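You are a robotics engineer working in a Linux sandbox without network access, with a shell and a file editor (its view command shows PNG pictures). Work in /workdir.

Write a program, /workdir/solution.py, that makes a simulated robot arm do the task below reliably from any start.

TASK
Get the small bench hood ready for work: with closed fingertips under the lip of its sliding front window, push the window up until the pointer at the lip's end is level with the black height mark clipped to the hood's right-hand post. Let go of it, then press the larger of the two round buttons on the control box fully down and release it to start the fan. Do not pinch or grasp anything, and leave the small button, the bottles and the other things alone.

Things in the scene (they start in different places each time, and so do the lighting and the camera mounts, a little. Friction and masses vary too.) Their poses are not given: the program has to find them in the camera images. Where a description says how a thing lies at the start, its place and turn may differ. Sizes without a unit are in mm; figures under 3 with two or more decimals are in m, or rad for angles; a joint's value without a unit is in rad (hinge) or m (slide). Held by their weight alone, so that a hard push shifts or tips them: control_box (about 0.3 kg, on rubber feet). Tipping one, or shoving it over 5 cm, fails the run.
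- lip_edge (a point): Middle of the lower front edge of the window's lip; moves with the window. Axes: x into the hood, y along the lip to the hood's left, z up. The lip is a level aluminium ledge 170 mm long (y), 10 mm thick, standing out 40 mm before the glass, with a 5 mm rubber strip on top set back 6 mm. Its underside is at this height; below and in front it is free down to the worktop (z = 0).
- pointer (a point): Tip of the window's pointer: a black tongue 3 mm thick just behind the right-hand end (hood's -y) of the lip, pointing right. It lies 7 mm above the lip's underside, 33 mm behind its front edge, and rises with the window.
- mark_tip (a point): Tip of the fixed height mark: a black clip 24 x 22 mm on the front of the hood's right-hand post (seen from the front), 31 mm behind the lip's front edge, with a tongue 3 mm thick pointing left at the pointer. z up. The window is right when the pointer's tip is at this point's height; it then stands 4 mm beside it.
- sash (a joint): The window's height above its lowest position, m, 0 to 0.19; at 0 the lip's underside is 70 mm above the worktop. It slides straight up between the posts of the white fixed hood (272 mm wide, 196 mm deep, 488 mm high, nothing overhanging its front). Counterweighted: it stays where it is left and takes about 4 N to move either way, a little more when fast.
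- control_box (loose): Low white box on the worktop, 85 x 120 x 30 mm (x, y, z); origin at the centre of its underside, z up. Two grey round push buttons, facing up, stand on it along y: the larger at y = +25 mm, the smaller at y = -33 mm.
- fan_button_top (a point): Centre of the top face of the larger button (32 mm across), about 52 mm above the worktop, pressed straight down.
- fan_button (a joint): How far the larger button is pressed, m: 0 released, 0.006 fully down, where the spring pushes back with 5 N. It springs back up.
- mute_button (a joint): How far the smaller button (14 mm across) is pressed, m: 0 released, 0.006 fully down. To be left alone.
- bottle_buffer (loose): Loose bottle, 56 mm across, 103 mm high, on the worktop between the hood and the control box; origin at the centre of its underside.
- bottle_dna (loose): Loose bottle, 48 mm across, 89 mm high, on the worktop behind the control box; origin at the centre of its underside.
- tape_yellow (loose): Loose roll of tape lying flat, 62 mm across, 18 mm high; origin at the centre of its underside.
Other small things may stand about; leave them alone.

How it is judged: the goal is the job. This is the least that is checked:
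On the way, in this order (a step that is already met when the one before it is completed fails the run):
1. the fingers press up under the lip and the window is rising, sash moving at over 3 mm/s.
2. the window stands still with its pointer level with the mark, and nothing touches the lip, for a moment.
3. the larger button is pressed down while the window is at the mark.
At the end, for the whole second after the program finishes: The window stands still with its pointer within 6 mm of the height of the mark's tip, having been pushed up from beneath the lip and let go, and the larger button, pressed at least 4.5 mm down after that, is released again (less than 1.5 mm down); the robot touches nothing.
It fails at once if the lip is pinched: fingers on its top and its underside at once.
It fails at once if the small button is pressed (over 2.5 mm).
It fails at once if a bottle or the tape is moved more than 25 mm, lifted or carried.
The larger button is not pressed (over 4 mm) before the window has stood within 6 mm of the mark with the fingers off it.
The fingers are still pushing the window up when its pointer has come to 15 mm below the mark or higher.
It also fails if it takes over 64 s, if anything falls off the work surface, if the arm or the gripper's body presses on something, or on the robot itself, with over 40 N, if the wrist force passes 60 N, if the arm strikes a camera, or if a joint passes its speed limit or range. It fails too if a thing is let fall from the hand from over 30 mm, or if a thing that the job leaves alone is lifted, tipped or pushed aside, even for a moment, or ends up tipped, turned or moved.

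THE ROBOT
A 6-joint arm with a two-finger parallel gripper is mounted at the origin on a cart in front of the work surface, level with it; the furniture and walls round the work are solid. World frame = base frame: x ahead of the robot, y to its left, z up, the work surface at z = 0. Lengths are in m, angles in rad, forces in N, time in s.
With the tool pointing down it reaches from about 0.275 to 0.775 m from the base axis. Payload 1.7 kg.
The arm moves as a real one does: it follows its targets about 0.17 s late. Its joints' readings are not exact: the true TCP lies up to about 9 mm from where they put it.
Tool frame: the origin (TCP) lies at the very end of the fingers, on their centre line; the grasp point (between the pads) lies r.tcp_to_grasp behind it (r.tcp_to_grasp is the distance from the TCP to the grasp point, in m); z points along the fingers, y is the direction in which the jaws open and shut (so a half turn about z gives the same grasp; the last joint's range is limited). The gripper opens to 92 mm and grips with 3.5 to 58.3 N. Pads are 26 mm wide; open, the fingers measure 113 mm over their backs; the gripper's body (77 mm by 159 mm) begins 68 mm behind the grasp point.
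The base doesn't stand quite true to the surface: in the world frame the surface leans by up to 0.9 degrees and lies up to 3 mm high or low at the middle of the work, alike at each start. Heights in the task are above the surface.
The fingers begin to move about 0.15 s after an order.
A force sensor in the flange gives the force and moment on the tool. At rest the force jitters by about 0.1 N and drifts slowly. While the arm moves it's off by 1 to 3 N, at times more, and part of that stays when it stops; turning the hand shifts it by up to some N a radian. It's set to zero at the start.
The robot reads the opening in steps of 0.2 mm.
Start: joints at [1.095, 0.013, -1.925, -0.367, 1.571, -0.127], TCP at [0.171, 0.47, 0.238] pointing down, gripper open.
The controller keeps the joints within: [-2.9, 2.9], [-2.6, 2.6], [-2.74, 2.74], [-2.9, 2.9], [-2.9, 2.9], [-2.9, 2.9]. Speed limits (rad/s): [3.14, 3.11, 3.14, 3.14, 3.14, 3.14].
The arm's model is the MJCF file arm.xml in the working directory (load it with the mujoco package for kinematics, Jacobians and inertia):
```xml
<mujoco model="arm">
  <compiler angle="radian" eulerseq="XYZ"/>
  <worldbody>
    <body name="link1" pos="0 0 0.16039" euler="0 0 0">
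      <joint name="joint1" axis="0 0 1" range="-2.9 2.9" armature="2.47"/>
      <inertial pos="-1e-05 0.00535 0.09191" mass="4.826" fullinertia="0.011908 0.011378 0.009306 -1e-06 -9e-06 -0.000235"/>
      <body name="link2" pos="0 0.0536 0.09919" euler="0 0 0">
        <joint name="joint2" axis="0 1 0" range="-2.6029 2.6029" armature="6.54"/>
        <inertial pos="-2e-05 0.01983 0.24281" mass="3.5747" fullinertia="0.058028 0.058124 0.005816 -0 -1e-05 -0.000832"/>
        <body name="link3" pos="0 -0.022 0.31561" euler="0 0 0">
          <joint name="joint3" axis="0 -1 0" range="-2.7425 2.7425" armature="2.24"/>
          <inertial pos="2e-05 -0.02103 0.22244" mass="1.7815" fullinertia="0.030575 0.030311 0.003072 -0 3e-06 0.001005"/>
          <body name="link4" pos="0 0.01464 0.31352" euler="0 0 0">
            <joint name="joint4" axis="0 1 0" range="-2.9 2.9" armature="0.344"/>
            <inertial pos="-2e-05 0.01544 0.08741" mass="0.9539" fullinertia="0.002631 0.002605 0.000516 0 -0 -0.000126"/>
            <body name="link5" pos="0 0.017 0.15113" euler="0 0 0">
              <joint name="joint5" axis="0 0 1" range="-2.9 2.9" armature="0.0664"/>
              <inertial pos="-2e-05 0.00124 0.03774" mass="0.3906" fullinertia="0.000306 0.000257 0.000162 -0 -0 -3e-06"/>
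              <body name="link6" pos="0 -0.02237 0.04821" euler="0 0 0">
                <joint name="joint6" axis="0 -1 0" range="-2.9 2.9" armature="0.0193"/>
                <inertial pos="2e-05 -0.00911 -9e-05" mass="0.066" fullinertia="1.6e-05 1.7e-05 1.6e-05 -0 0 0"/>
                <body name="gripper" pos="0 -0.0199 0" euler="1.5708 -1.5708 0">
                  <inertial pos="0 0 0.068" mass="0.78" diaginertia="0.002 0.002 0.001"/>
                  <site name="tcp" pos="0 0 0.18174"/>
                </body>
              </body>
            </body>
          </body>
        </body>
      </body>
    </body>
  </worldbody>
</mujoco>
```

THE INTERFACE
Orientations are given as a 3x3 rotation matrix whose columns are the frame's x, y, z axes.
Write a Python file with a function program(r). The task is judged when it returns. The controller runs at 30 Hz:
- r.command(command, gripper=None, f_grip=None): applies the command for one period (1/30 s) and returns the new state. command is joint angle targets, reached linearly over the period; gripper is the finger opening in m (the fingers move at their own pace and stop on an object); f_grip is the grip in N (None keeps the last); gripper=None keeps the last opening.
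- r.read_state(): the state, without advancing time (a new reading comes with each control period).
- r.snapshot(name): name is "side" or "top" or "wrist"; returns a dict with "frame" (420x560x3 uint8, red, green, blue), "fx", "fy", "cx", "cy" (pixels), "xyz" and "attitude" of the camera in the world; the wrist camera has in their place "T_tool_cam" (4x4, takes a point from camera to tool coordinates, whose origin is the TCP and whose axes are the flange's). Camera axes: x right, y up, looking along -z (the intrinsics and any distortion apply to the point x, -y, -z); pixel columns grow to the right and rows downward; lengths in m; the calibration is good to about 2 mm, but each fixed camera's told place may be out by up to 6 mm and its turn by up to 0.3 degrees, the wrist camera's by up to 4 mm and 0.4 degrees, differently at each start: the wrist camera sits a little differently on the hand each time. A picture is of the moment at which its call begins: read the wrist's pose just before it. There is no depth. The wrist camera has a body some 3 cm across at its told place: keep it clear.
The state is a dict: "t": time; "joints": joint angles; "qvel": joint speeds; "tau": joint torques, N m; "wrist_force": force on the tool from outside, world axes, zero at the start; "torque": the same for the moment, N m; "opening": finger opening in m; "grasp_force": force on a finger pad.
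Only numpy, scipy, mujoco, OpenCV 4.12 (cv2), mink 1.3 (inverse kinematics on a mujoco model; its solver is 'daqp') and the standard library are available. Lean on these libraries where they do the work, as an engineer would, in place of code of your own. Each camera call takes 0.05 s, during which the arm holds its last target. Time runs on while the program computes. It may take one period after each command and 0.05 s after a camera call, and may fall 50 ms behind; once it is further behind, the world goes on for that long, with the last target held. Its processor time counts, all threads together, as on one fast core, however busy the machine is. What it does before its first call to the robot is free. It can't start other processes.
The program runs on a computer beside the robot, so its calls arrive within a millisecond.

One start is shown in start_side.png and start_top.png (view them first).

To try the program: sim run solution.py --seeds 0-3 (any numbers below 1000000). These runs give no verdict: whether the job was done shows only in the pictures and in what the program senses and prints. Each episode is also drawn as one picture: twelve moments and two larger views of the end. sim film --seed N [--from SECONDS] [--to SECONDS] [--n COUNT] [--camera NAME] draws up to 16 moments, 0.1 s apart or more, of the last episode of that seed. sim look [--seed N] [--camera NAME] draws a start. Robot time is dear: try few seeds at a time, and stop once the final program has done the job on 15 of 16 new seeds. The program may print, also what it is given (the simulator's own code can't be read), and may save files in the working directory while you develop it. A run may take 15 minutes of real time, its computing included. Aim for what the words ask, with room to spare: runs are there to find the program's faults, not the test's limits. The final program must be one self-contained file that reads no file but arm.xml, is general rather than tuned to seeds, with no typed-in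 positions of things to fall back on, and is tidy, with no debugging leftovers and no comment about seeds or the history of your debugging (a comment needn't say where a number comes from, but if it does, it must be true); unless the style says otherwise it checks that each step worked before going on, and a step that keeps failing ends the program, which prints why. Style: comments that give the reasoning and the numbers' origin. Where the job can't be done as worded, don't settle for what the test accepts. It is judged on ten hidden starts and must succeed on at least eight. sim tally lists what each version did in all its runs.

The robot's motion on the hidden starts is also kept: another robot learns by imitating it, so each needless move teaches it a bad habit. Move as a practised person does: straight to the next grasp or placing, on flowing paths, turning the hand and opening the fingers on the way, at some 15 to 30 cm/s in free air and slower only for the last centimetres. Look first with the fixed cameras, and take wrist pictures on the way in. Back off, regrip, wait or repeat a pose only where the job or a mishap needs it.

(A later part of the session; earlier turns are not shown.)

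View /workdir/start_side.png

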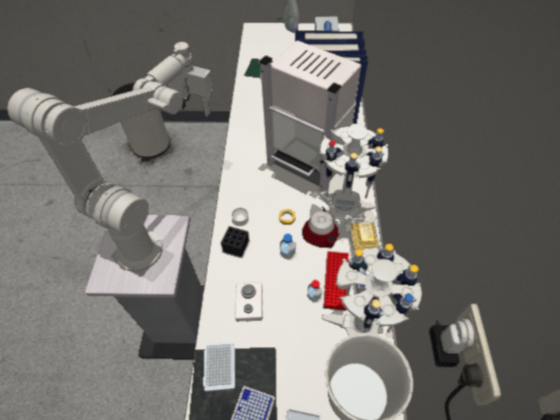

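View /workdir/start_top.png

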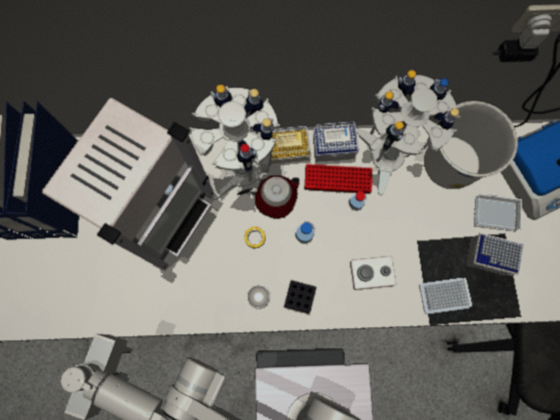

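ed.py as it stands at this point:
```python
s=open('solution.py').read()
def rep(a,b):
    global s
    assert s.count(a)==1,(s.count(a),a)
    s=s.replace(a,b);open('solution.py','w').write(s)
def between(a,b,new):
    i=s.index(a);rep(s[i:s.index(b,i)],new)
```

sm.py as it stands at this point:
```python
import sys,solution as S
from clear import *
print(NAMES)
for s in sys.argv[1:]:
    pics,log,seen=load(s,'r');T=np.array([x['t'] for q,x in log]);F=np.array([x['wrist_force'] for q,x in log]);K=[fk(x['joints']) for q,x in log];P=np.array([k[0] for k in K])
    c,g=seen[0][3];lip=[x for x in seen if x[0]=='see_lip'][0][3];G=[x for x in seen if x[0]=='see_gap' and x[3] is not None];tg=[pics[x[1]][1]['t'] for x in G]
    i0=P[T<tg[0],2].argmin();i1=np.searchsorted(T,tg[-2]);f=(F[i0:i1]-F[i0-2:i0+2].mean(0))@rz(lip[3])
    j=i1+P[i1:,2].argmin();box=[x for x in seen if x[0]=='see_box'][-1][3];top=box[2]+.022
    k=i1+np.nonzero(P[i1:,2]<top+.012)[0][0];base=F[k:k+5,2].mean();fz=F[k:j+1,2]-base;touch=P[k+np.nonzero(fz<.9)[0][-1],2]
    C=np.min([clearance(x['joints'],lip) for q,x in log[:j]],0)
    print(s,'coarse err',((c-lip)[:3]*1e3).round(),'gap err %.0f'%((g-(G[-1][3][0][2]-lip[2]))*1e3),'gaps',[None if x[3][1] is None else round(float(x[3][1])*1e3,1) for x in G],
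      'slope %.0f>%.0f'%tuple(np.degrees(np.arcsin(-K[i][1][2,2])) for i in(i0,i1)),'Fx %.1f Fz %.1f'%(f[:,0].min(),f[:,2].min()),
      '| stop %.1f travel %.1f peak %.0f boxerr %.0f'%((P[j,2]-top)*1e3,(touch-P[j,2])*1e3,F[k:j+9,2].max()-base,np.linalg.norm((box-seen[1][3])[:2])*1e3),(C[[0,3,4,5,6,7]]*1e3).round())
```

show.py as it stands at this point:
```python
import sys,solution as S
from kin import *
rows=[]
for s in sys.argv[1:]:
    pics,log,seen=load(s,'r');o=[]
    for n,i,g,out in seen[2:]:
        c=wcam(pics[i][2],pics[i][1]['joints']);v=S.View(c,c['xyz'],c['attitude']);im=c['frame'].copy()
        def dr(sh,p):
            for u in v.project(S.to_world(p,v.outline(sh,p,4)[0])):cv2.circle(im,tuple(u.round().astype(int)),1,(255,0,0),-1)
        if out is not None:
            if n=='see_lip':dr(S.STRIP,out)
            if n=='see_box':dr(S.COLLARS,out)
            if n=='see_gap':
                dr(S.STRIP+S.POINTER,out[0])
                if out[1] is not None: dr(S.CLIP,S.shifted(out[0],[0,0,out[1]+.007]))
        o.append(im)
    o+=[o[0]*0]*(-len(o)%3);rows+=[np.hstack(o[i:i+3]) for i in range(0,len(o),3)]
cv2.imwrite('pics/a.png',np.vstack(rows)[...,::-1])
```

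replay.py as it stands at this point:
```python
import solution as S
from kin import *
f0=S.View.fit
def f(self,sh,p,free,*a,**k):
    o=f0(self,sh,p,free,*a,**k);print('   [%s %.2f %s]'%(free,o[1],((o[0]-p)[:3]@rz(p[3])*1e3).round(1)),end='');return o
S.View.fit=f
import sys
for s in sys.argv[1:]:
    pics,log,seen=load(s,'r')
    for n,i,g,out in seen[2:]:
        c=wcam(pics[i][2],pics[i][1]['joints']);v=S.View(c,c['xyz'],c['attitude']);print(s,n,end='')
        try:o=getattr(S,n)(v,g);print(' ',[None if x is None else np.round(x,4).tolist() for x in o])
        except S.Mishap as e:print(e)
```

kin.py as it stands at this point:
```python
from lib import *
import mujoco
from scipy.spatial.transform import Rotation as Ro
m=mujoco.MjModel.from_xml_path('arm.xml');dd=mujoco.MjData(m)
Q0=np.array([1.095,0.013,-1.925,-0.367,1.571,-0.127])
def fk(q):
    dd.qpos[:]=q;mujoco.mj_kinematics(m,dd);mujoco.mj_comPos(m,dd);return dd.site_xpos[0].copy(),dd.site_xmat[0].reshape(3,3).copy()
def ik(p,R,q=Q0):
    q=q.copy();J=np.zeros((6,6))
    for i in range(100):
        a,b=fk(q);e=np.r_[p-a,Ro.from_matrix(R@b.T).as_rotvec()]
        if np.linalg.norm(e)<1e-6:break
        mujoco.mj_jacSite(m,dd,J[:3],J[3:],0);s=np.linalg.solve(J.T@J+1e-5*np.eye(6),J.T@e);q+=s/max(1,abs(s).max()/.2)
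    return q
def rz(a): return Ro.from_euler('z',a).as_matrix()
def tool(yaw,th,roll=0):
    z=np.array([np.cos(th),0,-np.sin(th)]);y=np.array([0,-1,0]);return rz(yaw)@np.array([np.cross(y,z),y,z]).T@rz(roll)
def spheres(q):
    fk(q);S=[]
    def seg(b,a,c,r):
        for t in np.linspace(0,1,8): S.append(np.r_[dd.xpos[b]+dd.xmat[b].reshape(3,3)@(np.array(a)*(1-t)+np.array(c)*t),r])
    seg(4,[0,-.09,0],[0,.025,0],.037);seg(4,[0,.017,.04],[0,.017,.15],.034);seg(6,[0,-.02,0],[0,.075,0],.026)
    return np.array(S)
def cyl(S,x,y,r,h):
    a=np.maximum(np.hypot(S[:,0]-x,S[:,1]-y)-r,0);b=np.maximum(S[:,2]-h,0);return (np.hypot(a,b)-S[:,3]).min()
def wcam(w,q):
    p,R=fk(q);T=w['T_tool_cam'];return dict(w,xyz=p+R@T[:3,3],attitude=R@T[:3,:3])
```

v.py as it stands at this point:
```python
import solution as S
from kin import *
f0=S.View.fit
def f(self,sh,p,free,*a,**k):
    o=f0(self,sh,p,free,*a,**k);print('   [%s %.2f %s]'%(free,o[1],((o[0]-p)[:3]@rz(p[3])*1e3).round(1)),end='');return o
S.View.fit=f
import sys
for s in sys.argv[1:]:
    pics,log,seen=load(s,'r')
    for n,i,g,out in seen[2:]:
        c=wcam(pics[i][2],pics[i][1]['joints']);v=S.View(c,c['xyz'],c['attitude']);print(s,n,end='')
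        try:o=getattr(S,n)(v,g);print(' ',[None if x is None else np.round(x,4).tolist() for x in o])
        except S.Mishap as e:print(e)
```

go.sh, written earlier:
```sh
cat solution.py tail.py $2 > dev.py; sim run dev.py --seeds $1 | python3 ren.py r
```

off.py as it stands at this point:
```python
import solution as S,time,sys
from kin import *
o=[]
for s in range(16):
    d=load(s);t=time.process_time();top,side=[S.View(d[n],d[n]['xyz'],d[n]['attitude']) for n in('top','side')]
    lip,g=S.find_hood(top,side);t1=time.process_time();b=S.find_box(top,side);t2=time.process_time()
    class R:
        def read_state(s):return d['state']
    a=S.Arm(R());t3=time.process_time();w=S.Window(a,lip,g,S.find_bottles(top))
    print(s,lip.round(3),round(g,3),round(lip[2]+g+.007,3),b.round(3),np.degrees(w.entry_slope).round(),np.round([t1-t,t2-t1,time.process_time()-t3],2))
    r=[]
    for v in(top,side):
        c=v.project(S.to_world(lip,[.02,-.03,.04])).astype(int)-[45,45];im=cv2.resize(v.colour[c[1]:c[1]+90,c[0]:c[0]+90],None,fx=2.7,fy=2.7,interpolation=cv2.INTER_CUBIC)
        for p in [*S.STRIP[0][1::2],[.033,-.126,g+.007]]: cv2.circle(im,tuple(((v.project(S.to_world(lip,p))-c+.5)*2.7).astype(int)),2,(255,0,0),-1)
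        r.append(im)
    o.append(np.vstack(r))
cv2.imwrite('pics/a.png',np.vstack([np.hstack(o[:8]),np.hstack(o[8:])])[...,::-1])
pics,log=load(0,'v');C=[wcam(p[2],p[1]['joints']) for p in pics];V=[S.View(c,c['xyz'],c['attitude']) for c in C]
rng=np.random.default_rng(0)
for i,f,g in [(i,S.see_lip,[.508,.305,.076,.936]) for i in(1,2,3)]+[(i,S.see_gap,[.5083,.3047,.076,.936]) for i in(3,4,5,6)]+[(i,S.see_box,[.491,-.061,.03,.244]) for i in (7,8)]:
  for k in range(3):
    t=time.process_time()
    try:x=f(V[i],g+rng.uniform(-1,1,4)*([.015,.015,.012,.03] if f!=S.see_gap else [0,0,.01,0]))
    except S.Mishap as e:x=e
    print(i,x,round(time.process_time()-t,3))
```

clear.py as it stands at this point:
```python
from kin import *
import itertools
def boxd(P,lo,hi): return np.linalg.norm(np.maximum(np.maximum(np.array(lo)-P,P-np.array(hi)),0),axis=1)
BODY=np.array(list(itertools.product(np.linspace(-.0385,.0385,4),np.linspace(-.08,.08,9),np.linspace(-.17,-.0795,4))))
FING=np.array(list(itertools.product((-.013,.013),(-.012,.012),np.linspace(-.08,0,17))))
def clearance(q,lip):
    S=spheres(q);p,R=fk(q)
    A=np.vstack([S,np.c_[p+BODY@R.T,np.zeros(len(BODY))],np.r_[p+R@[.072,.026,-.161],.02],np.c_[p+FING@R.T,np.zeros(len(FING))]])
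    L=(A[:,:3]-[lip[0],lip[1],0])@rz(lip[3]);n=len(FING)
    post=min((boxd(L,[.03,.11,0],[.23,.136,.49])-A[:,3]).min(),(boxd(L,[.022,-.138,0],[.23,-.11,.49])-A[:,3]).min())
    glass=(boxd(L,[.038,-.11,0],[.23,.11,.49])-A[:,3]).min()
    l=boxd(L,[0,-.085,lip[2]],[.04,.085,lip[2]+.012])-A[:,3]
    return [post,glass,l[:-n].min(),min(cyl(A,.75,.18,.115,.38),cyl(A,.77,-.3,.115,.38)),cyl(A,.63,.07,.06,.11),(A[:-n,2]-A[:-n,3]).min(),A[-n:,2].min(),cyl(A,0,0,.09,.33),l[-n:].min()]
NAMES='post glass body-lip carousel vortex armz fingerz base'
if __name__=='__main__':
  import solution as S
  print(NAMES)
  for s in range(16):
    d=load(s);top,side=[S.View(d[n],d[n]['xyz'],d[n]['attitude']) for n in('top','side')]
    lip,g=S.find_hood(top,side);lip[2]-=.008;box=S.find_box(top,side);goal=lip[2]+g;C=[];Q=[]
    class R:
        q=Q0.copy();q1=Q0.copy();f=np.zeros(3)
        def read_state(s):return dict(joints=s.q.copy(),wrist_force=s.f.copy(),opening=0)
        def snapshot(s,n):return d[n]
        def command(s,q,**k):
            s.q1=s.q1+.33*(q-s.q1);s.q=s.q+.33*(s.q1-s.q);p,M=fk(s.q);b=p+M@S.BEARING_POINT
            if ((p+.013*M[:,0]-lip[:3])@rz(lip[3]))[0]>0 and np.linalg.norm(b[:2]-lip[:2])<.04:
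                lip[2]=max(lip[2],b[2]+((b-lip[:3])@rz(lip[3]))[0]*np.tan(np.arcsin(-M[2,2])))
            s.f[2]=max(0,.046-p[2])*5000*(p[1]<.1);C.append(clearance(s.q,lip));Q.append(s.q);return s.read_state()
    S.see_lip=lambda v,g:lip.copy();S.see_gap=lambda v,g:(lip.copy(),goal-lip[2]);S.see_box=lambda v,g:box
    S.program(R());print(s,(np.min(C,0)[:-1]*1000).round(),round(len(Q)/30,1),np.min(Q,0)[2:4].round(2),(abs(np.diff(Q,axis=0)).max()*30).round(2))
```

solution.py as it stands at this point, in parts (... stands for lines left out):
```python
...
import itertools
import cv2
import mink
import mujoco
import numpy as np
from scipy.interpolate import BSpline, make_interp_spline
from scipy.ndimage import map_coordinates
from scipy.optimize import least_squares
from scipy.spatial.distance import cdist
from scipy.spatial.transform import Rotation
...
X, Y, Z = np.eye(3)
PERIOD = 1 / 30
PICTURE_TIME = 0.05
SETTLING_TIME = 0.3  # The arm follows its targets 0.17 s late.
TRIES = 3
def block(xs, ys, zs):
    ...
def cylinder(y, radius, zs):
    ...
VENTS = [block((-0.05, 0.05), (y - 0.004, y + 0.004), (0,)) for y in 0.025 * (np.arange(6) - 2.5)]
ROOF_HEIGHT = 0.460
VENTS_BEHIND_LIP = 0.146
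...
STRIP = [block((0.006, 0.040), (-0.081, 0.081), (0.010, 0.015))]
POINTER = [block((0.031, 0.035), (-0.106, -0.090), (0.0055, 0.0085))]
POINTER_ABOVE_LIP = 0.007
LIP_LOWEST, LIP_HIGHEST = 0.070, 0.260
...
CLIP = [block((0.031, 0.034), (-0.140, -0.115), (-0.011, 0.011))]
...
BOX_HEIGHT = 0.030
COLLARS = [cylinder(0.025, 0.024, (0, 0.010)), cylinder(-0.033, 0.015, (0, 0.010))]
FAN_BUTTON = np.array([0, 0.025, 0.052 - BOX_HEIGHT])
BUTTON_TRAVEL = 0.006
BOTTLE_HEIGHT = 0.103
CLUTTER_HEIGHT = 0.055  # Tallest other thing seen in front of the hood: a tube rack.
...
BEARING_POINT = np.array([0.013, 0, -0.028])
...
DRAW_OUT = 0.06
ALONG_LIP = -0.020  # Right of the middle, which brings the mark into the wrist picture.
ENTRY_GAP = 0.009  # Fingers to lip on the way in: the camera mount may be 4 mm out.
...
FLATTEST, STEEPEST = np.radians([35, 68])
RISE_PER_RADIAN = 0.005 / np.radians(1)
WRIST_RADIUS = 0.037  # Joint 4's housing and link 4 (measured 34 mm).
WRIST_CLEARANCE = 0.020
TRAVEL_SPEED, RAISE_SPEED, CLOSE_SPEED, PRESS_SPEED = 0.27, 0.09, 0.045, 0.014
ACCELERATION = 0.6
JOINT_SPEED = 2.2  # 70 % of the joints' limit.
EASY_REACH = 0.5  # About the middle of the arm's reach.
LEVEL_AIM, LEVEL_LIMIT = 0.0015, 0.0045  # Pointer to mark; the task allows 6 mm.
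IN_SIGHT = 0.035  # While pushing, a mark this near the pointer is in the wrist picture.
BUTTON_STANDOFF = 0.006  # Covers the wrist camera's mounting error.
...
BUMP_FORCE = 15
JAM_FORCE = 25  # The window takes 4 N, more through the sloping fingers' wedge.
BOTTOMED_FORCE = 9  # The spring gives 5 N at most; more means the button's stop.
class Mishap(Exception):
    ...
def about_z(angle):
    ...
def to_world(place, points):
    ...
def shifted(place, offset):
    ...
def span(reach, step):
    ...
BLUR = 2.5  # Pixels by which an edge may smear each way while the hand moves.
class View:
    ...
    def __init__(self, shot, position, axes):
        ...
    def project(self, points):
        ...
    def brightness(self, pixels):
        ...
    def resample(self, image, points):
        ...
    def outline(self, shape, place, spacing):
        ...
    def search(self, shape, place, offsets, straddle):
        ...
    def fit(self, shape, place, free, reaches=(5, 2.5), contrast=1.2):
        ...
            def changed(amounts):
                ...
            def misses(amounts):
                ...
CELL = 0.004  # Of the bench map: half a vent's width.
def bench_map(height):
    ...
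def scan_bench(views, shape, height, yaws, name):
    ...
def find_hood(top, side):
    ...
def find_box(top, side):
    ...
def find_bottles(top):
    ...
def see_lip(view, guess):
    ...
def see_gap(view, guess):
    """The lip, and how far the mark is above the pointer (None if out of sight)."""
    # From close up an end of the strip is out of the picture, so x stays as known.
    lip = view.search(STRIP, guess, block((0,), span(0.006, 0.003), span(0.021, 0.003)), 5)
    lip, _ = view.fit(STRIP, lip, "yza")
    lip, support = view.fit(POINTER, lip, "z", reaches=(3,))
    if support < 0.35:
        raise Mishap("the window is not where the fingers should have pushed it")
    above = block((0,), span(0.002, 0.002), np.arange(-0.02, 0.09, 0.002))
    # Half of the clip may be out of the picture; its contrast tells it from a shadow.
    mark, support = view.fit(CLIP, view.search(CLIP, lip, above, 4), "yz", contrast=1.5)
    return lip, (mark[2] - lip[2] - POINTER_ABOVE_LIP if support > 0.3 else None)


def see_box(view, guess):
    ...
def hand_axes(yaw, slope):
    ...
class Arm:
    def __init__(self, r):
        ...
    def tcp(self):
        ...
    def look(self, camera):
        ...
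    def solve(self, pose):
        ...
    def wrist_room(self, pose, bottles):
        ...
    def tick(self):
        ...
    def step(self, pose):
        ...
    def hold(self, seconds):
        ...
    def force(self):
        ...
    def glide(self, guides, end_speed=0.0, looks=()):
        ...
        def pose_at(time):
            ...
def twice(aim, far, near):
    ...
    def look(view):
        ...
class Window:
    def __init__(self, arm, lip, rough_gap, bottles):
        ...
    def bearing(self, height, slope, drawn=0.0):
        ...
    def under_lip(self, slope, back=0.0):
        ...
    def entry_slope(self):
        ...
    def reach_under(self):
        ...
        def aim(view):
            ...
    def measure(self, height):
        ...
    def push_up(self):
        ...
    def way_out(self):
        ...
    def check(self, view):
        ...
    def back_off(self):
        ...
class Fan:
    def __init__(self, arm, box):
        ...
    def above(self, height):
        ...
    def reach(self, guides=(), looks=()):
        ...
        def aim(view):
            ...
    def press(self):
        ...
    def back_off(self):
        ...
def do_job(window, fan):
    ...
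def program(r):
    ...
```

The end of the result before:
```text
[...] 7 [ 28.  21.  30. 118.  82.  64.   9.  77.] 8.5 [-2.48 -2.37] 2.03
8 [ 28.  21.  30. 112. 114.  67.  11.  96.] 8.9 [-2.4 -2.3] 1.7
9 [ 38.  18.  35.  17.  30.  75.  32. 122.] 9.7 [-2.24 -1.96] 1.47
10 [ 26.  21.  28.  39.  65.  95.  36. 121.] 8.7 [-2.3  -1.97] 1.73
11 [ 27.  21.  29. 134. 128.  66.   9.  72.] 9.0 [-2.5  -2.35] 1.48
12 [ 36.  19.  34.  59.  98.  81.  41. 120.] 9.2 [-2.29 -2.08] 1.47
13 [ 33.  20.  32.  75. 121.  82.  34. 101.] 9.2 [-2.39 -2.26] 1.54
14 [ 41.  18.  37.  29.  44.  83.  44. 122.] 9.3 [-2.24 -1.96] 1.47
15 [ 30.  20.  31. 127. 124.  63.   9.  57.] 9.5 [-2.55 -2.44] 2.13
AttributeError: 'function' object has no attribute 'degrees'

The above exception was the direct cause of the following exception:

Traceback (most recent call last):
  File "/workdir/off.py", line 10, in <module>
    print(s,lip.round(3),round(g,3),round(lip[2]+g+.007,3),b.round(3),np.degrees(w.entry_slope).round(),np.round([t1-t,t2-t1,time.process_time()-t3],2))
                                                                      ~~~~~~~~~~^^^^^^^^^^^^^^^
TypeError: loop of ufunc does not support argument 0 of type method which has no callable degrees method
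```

```bash
cd /workdir; python3 - <<'E'
from ed import *
rep('''    lip, _ = view.fit(STRIP, lip, "yza")
    lip, support = view.fit(POINTER, lip, "z", reaches=(3,))
    if support < 0.35:''','''    lip, strip_support = view.fit(STRIP, lip, "yza")
    lip, pointer_support = view.fit(POINTER, lip, "z", reaches=(4, 2.5))
    if min(strip_support, pointer_support) < 0.45:''')
E
sed -i 's/w.entry_slope)/w.entry_slope())/' off.py; sed -i 's/lip\[2\]-=.008;//' clear.py
export OPENBLAS_NUM_THREADS=1; python3 off.py | sed -n 26,37p;  for s in 11 8 14-15; do bash go.sh $s | grep -v -e see_gap -e find_ -e printed -e ' run$'; done; python3 sm.py 11 8 14 15; python3 show.py 11
```

View /workdir/pics/a.png

```text
3 (array([0.50818883, 0.30478188, 0.07610961, 0.9364479 ]), None) 0.012
3 (array([0.50819064, 0.30478055, 0.07612271, 0.93639245]), None) 0.013
3 (array([0.50818602, 0.30478397, 0.0761173 , 0.93650339]), None) 0.011
4 (array([0.5083275 , 0.30467979, 0.0756159 , 0.9382036 ]), None) 0.011
4 (array([0.5083376 , 0.30467232, 0.07554057, 0.93834762]), None) 0.011
4 (array([0.50832967, 0.30467811, 0.07557501, 0.93813059]), None) 0.013
5 (array([0.50813906, 0.30481843, 0.07484576, 0.93908406]), None) 0.011
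5 (array([0.50813701, 0.30482006, 0.07482779, 0.93897032]), None) 0.011
5 (array([0.5081103 , 0.30483964, 0.07501359, 0.93805318]), None) 0.012
6 (array([0.50842157, 0.30461046, 0.07718037, 0.93185765]), None) 0.011
6 (array([0.50842335, 0.30460917, 0.07715944, 0.93192557]), None) 0.011
6 (array([0.50842   , 0.30461175, 0.07713874, 0.93207285]), None) 0.011
seed 11: ran (10.6 s, 0.1 s of it while the program computed)
  peaks (forces smoothed over 0.04 s; joint_speed as a share of its limit): {'wrist_N': 15.99, 'joint_speed': 0.47}
    1.33 see_lip [0.4105, 0.413, 0.0667, 0.9244]
    1.62 see_lip [0.4093, 0.4137, 0.066, 0.9261]
    6.90 see_box [0.3722, -0.2431, 0.0205, 6.0509]
    7.22 see_box [0.3743, -0.2382, 0.0261, 6.0326]
    Done: pointer +0.9 mm from the mark, fan button pressed and released.
seed 11 drawn, picture: /workdir/pics/film_24_11.png
seed 8: ran (10.85 s, 0.12 s of it while the program computed)
  peaks (forces smoothed over 0.04 s; joint_speed as a share of its limit): {'wrist_N': 14.25, 'joint_speed': 0.54}
    1.35 see_lip [0.4047, 0.445, 0.0759, 1.1153]
    1.63 see_lip [0.404, 0.4452, 0.0752, 1.1156]
    6.82 see_box [0.4568, -0.0972, 0.0338, 0.3274]
    7.10 see_box [0.4566, -0.0968, 0.032, 0.3241]
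    Done: pointer +4.1 mm from the mark, fan button pressed and released.
seed 8 drawn, picture: /workdir/pics/film_25_8.png
seed 14: ran (11.53 s, 0.1 s of it while the program computed)
  peaks (forces smoothed over 0.04 s; joint_speed as a share of its limit): {'wrist_N': 14.41, 'joint_speed': 0.48}
    2.00 see_lip [0.545, 0.2945, 0.1115, 1.138]
    2.28 see_lip [0.5447, 0.2946, 0.1109, 1.1399]
    7.23 see_box [0.5281, -0.2206, 0.0373, 6.1124]
    7.52 see_box [0.5279, -0.2214, 0.0364, 6.1145]
    Done: pointer +0.5 mm from the mark, fan button pressed and released.
seed 15: ran (11.67 s, 0.13 s of it while the program computed)
  peaks (forces smoothed over 0.04 s; joint_speed as a share of its limit): {'wrist_N': 13.72, 'joint_speed': 0.69}
    1.80 see_lip [0.4422, 0.2814, 0.0675, 0.9287]
    2.08 see_lip [0.4407, 0.2821, 0.0688, 0.9313]
    7.43 see_box [0.4321, -0.2073, 0.0344, 0.2785]
    7.72 see_box [0.4323, -0.2062, 0.0324, 0.2802]
    Done: pointer +3.0 mm from the mark, fan button pressed and released.
seed 14 drawn, picture: /workdir/pics/film_27_14.png
seed 15 drawn, picture: /workdir/pics/film_27_15.png
post glass body-lip carousel vortex armz fingerz base
11 coarse err [-18.  -0.   3.] gap err 2 gaps [47.1, 16.4, 0.8, -0.9] slope 61>41 Fx -2.2 Fz -9.1 | stop -1.1 travel 6.6 peak 15 boxerr 15 [ 27. 130. 132.  69.  12.  76.]
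8 coarse err [-4. -4. -4.] gap err 0 gaps [40.2, 18.3, -4.1, -4.1] slope 56>34 Fx -4.1 Fz -9.3 | stop -5.8 travel 6.0 peak 14 boxerr 6 [ 31. 113. 113.  75.  23.  96.]
14 coarse err [-7.  7. -5.] gap err -0 gaps [39.1, 15.1, -0.4, -0.5] slope 43>35 Fx -4.2 Fz -7.1 | stop -8.7 travel 6.7 peak 13 boxerr 12 [ 44.  18.  38.  83.  50. 120.]
15 coarse err [-9.  0.  3.] gap err -1 gaps [40.2, 12.5, -2.4, -3.0] slope 56>35 Fx -7.7 Fz -7.0 | stop -6.5 travel 6.6 peak 13 boxerr 7 [ 32. 121. 118.  69.  17.  56.]
```

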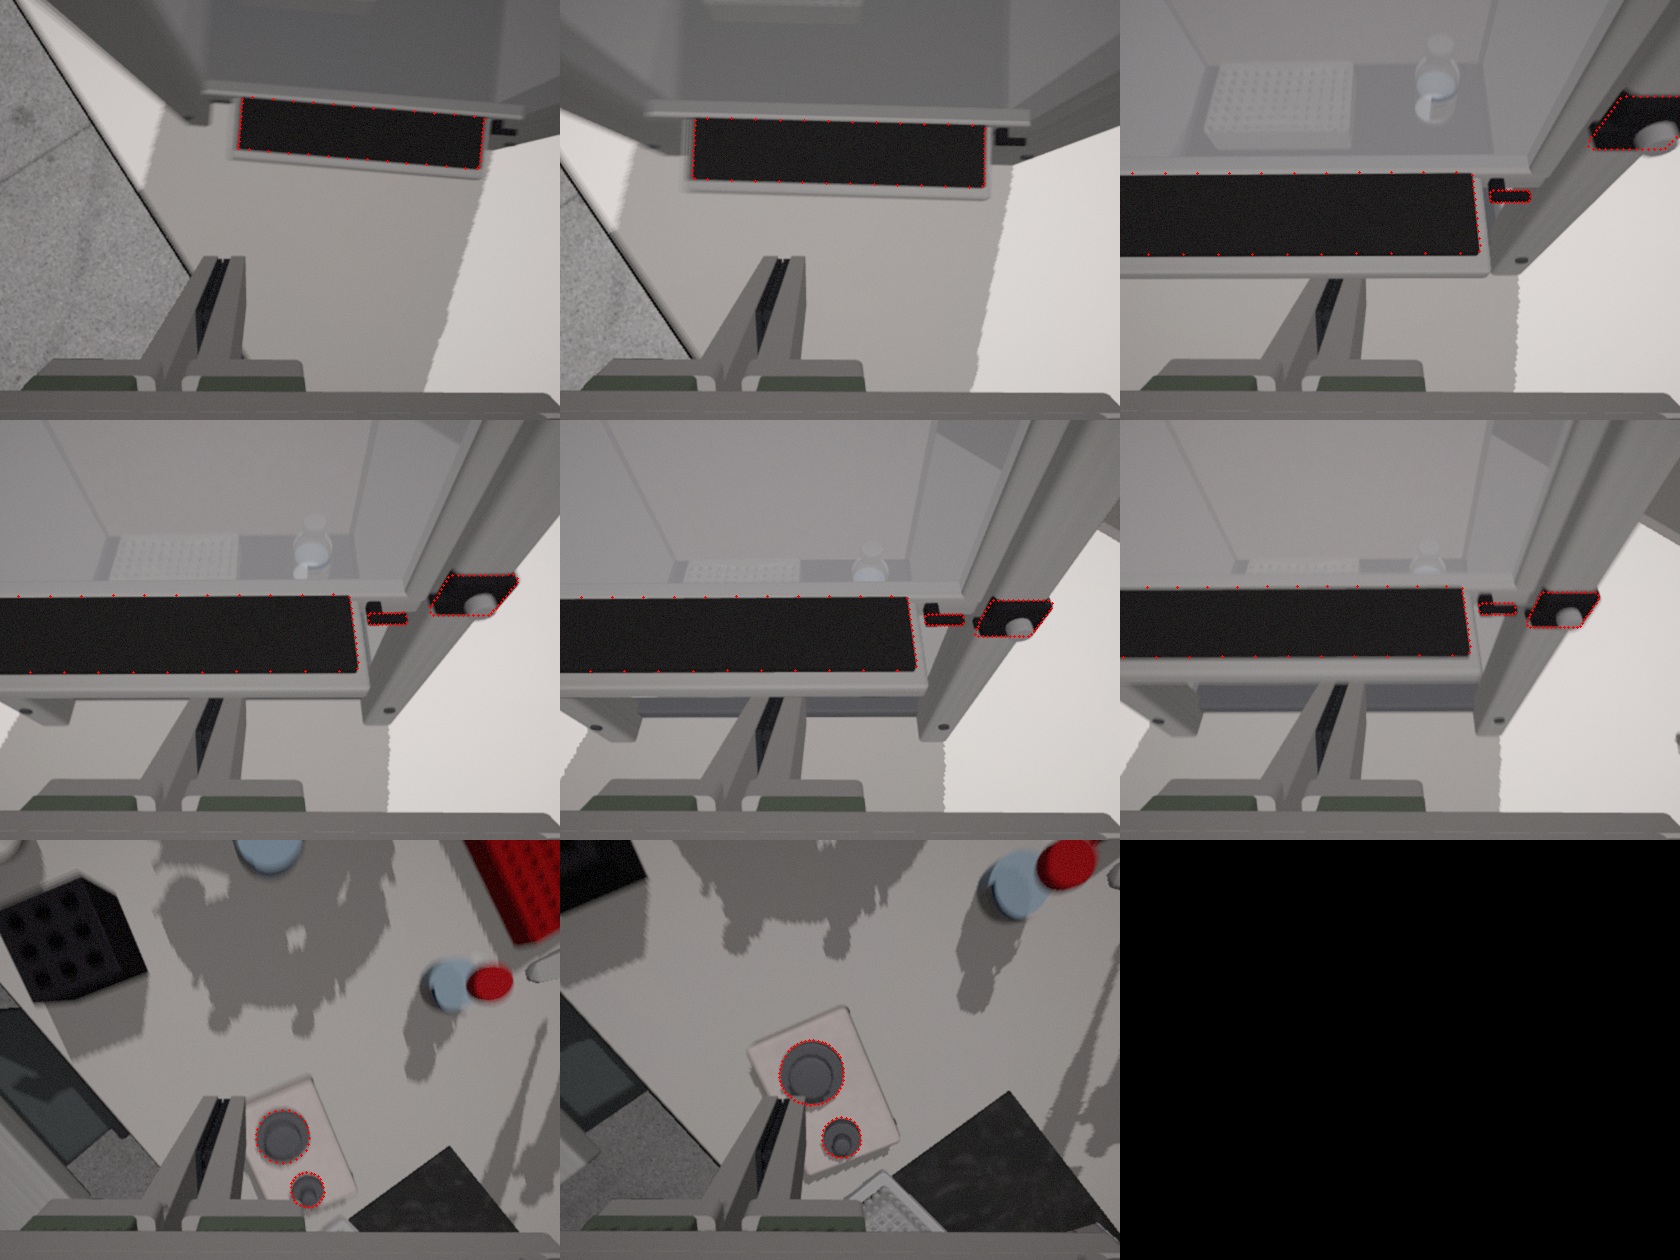

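```bash
cd /workdir; export OPENBLAS_NUM_THREADS=1; python3 replay.py 8 15 | grep gap; cat > v.py <<'E'
from kin import *
for s in (8,15,14):
    pics,log,seen=load(s,'r');G=[x for x in seen if x[0]=='see_gap']
    for x in G: st=pics[x[1]][1];z=fk(st['joints'])[0][2];print(s,round(st['t'],2),'tcp %.1f lip %.1f lip-tcp %.1f mark %.1f'%tuple(1e3*np.array([z,x[3][0][2],x[3][0][2]-z,x[3][0][2]+x[3][1]])))
    if s!=14:
      for q,st in log:
        if pics[G[1][1]][1]['t']-.1<st['t']<pics[G[-1][1]][1]['t']+.01:print('  ',round(st['t'],2),(fk(st['joints'])[0]*1e3).round(1),(fk(q)[0]*1e3).round(1),st['wrist_force'].round(1))
E
python3 v.py; python3 show.py 8
```

View /workdir/pics/a.png

```text
8 see_gap   [yza 0.66 [-0.  -0.8  1.3]]   [z 0.87 [0. 0. 1.]]   [yz 0.71 [ 0.  -0.4 -0.8]]  [[0.402, 0.4462, 0.1556, 1.1203], 0.0402]
8 see_gap   [yza 0.66 [ 0.  -0.6  1.3]]   [z 0.87 [0.  0.  0.9]]   [yz 0.88 [-0.  -0.3 -0.7]]  [[0.4018, 0.4463, 0.1769, 1.1214], 0.0183]
8 see_gap   [yza 0.66 [ 0.  -0.5  0.9]]   [z 0.86 [0. 0. 1.]]   [yz 0.86 [-0.  -0.4 -1.1]]  [[0.4017, 0.4464, 0.1983, 1.1207], -0.0041]
8 see_gap   [yza 0.70 [ 0.  -0.5  1.9]]   [z 0.86 [0.  0.  0.6]]   [yz 0.88 [ 0.  -0.7 -1.1]]  [[0.4018, 0.4463, 0.1978, 1.1245], -0.0041]
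15 see_gap   [yza 0.64 [-0.   0.2  1.7]]   [z 0.83 [0.  0.  1.7]]   [yz 0.63 [-0.   0.3 -0.8]]  [[0.4381, 0.284, 0.1782, 0.9327], 0.0402]
15 see_gap   [yza 0.62 [-0.   0.4  1.7]]   [z 0.86 [0.  0.  1.7]]   [yz 0.68 [-0.  -0.9 -0.5]]  [[0.438, 0.2841, 0.2046, 0.9326], 0.0125]
15 see_gap   [yza 0.62 [-0.   0.5  1.6]]   [z 0.82 [0.  0.  1.7]]   [yz 0.70 [-0.  -1.   0.6]]  [[0.4379, 0.2842, 0.2178, 0.9326], -0.0024]
15 see_gap   [yza 0.70 [0.  0.  0.6]]   [z 0.79 [0.  0.  0.7]]   [yz 0.80 [-0.  0. -0.]]  [[0.4383, 0.2839, 0.2161, 0.9438], -0.003]
8 3.88 tcp 132.7 lip 155.6 lip-tcp 22.9 mark 195.8
8 4.13 tcp 155.1 lip 176.9 lip-tcp 21.8 mark 195.1
8 4.55 tcp 176.8 lip 198.3 lip-tcp 21.5 mark 194.2
8 4.87 tcp 174.5 lip 197.8 lip-tcp 23.3 mark 193.7
   4.07 [425.8 445.3 148.9] [426.3 445.3 165.9] [ -2.7   2.5 -11.2]
   4.1 [425.9 445.4 151.8] [426.2 445.2 168.3] [ -3.    2.9 -12.5]
   4.13 [426.  445.7 155.1] [426.2 445.2 170.3] [ -7.   -0.4 -12.2]
   4.22 [426.  445.9 163.9] [426.1 445.  172.9] [ -7.4   0.1 -11.5]
   4.25 [426.  445.8 167.2] [426.1 445.  173.4] [ -4.8   0.9 -11.2]
   4.28 [426.1 445.9 170. ] [426.1 445.  173.4] [ -3.8   1.7 -10.6]
   4.32 [426.1 445.9 172.2] [426.1 445.  173.4] [-4.9  0.2 -9.7]
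   4.35 [426.1 445.9 173.9] [426.1 445.  173.4] [-5.7  0.3 -9.9]
   4.38 [426.1 445.9 175.1] [426.1 445.  173.4] [-5.9  1.1 -9.5]
   4.42 [426.  445.9 175.9] [426.1 445.  173.4] [-5.1  0.9 -9.1]
   4.45 [426.1 445.9 176.4] [426.1 445.  173.4] [-4.7  0.7 -9.2]
   4.48 [426.  445.9 176.7] [426.1 445.  173.4] [-5.   0.3 -9.3]
   4.52 [426.  445.9 176.8] [426.1 445.  173.4] [-4.9  0.3 -9.4]
   4.55 [426.  445.9 176.8] [426.1 445.  173.4] [-5.1  0.8 -9.3]
   4.63 [426.  445.9 176.8] [425.7 444.1 173.1] [-4.8  0.9 -9. ]
   4.67 [426.  445.9 176.8] [424.4 441.5 172.3] [-4.7  1.3 -8.8]
   4.7 [426.1 445.7 176.7] [423.3 439.1 172. ] [-1.6  2.6 -7. ]
   4.73 [426.3 445.1 176.4] [422. 436. 172.] [ 0.5  2.1 -5.7]
   4.77 [426.2 443.9 176. ] [420.7 432.3 172.3] [ 0.2  2.4 -5.6]
   4.8 [425.7 442.2 175.7] [419.3 427.9 173. ] [ 0.4  2.7 -5.4]
   4.83 [424.8 439.9 175.2] [418.  422.9 174. ] [ 1.   3.2 -5.3]
   4.87 [423.6 437.  174.5] [416.9 417.3 175.4] [ 0.4  2.  -4.5]
15 4.67 tcp 155.4 lip 178.2 lip-tcp 22.8 mark 218.3
15 4.95 tcp 182.6 lip 204.6 lip-tcp 22.1 mark 217.1
15 5.33 tcp 196.0 lip 217.8 lip-tcp 21.9 mark 215.4
15 5.65 tcp 193.0 lip 216.1 lip-tcp 23.1 mark 213.1
   4.88 [462.4 278.  175.7] [461.8 276.9 190. ] [-1.1  0.8 -4.1]
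   4.92 [462.3 277.8 179. ] [461.7 276.8 192.1] [-1.4  0.5 -4.1]
   4.95 [462.3 277.7 182.6] [461.7 276.8 193.8] [-1.3 -0.1 -3.8]
   5.03 [462.2 277.4 190.6] [461.7 276.7 195.1] [-0.8 -0.  -2. ]
   5.07 [462.2 277.3 193. ] [461.7 276.7 195.1] [-1.3 -0.5 -1.3]
   5.1 [462.1 277.2 194.6] [461.7 276.7 195.1] [-2.2 -0.4 -0.6]
   5.13 [462.1 277.1 195.6] [461.7 276.7 195.1] [-1.8 -0.1 -1.1]
   5.17 [462.1 277.1 196.1] [461.7 276.7 195.1] [-0.7 -0.4 -0.8]
   5.2 [462.  277.  196.2] [461.7 276.7 195.1] [-0.6 -0.6 -0.9]
   5.23 [462.  276.9 196.1] [461.7 276.7 195.1] [-1.1 -1.   0.5]
   5.27 [462.  276.9 196.1] [461.7 276.7 195.1] [-0.5 -1.1  1.1]
   5.3 [462.  276.8 196. ] [461.7 276.7 195.1] [-0.3 -1.3  1.9]
   5.33 [462.1 276.8 196. ] [461.7 276.7 195.1] [-0.2 -1.5  2.1]
   5.42 [462.1 276.7 195.7] [461.1 275.9 194.7] [-0.2 -1.5  2.5]
   5.45 [462.  276.7 195.5] [459.3 273.6 194. ] [-0.2 -1.4  2.4]
   5.48 [461.9 276.5 195.4] [457.8 271.4 193.7] [-0.2 -1.3  2.8]
   5.52 [461.6 276.  194.9] [456.  268.6 193.6] [-0.3 -1.   2.6]
   5.55 [460.9 275.1 194.3] [454.1 265.1 194. ] [-0.2 -0.1  2.5]
   5.58 [459.8 273.7 193.7] [452.1 261.  194.7] [-0.7  0.1  2.1]
   5.62 [458.5 271.7 193.4] [450.2 256.3 195.8] [ 0.5 -0.5  1.1]
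   5.65 [456.8 269.1 193. ] [448.5 250.9 197.3] [ 0.3 -0.2  1.9]
14 4.37 tcp 161.2 lip 183.5 lip-tcp 22.3 mark 222.6
14 4.65 tcp 185.6 lip 206.6 lip-tcp 20.9 mark 221.7
14 5.07 tcp 201.1 lip 221.6 lip-tcp 20.6 mark 221.2
14 5.38 tcp 199.7 lip 221.7 lip-tcp 22.0 mark 221.2
```

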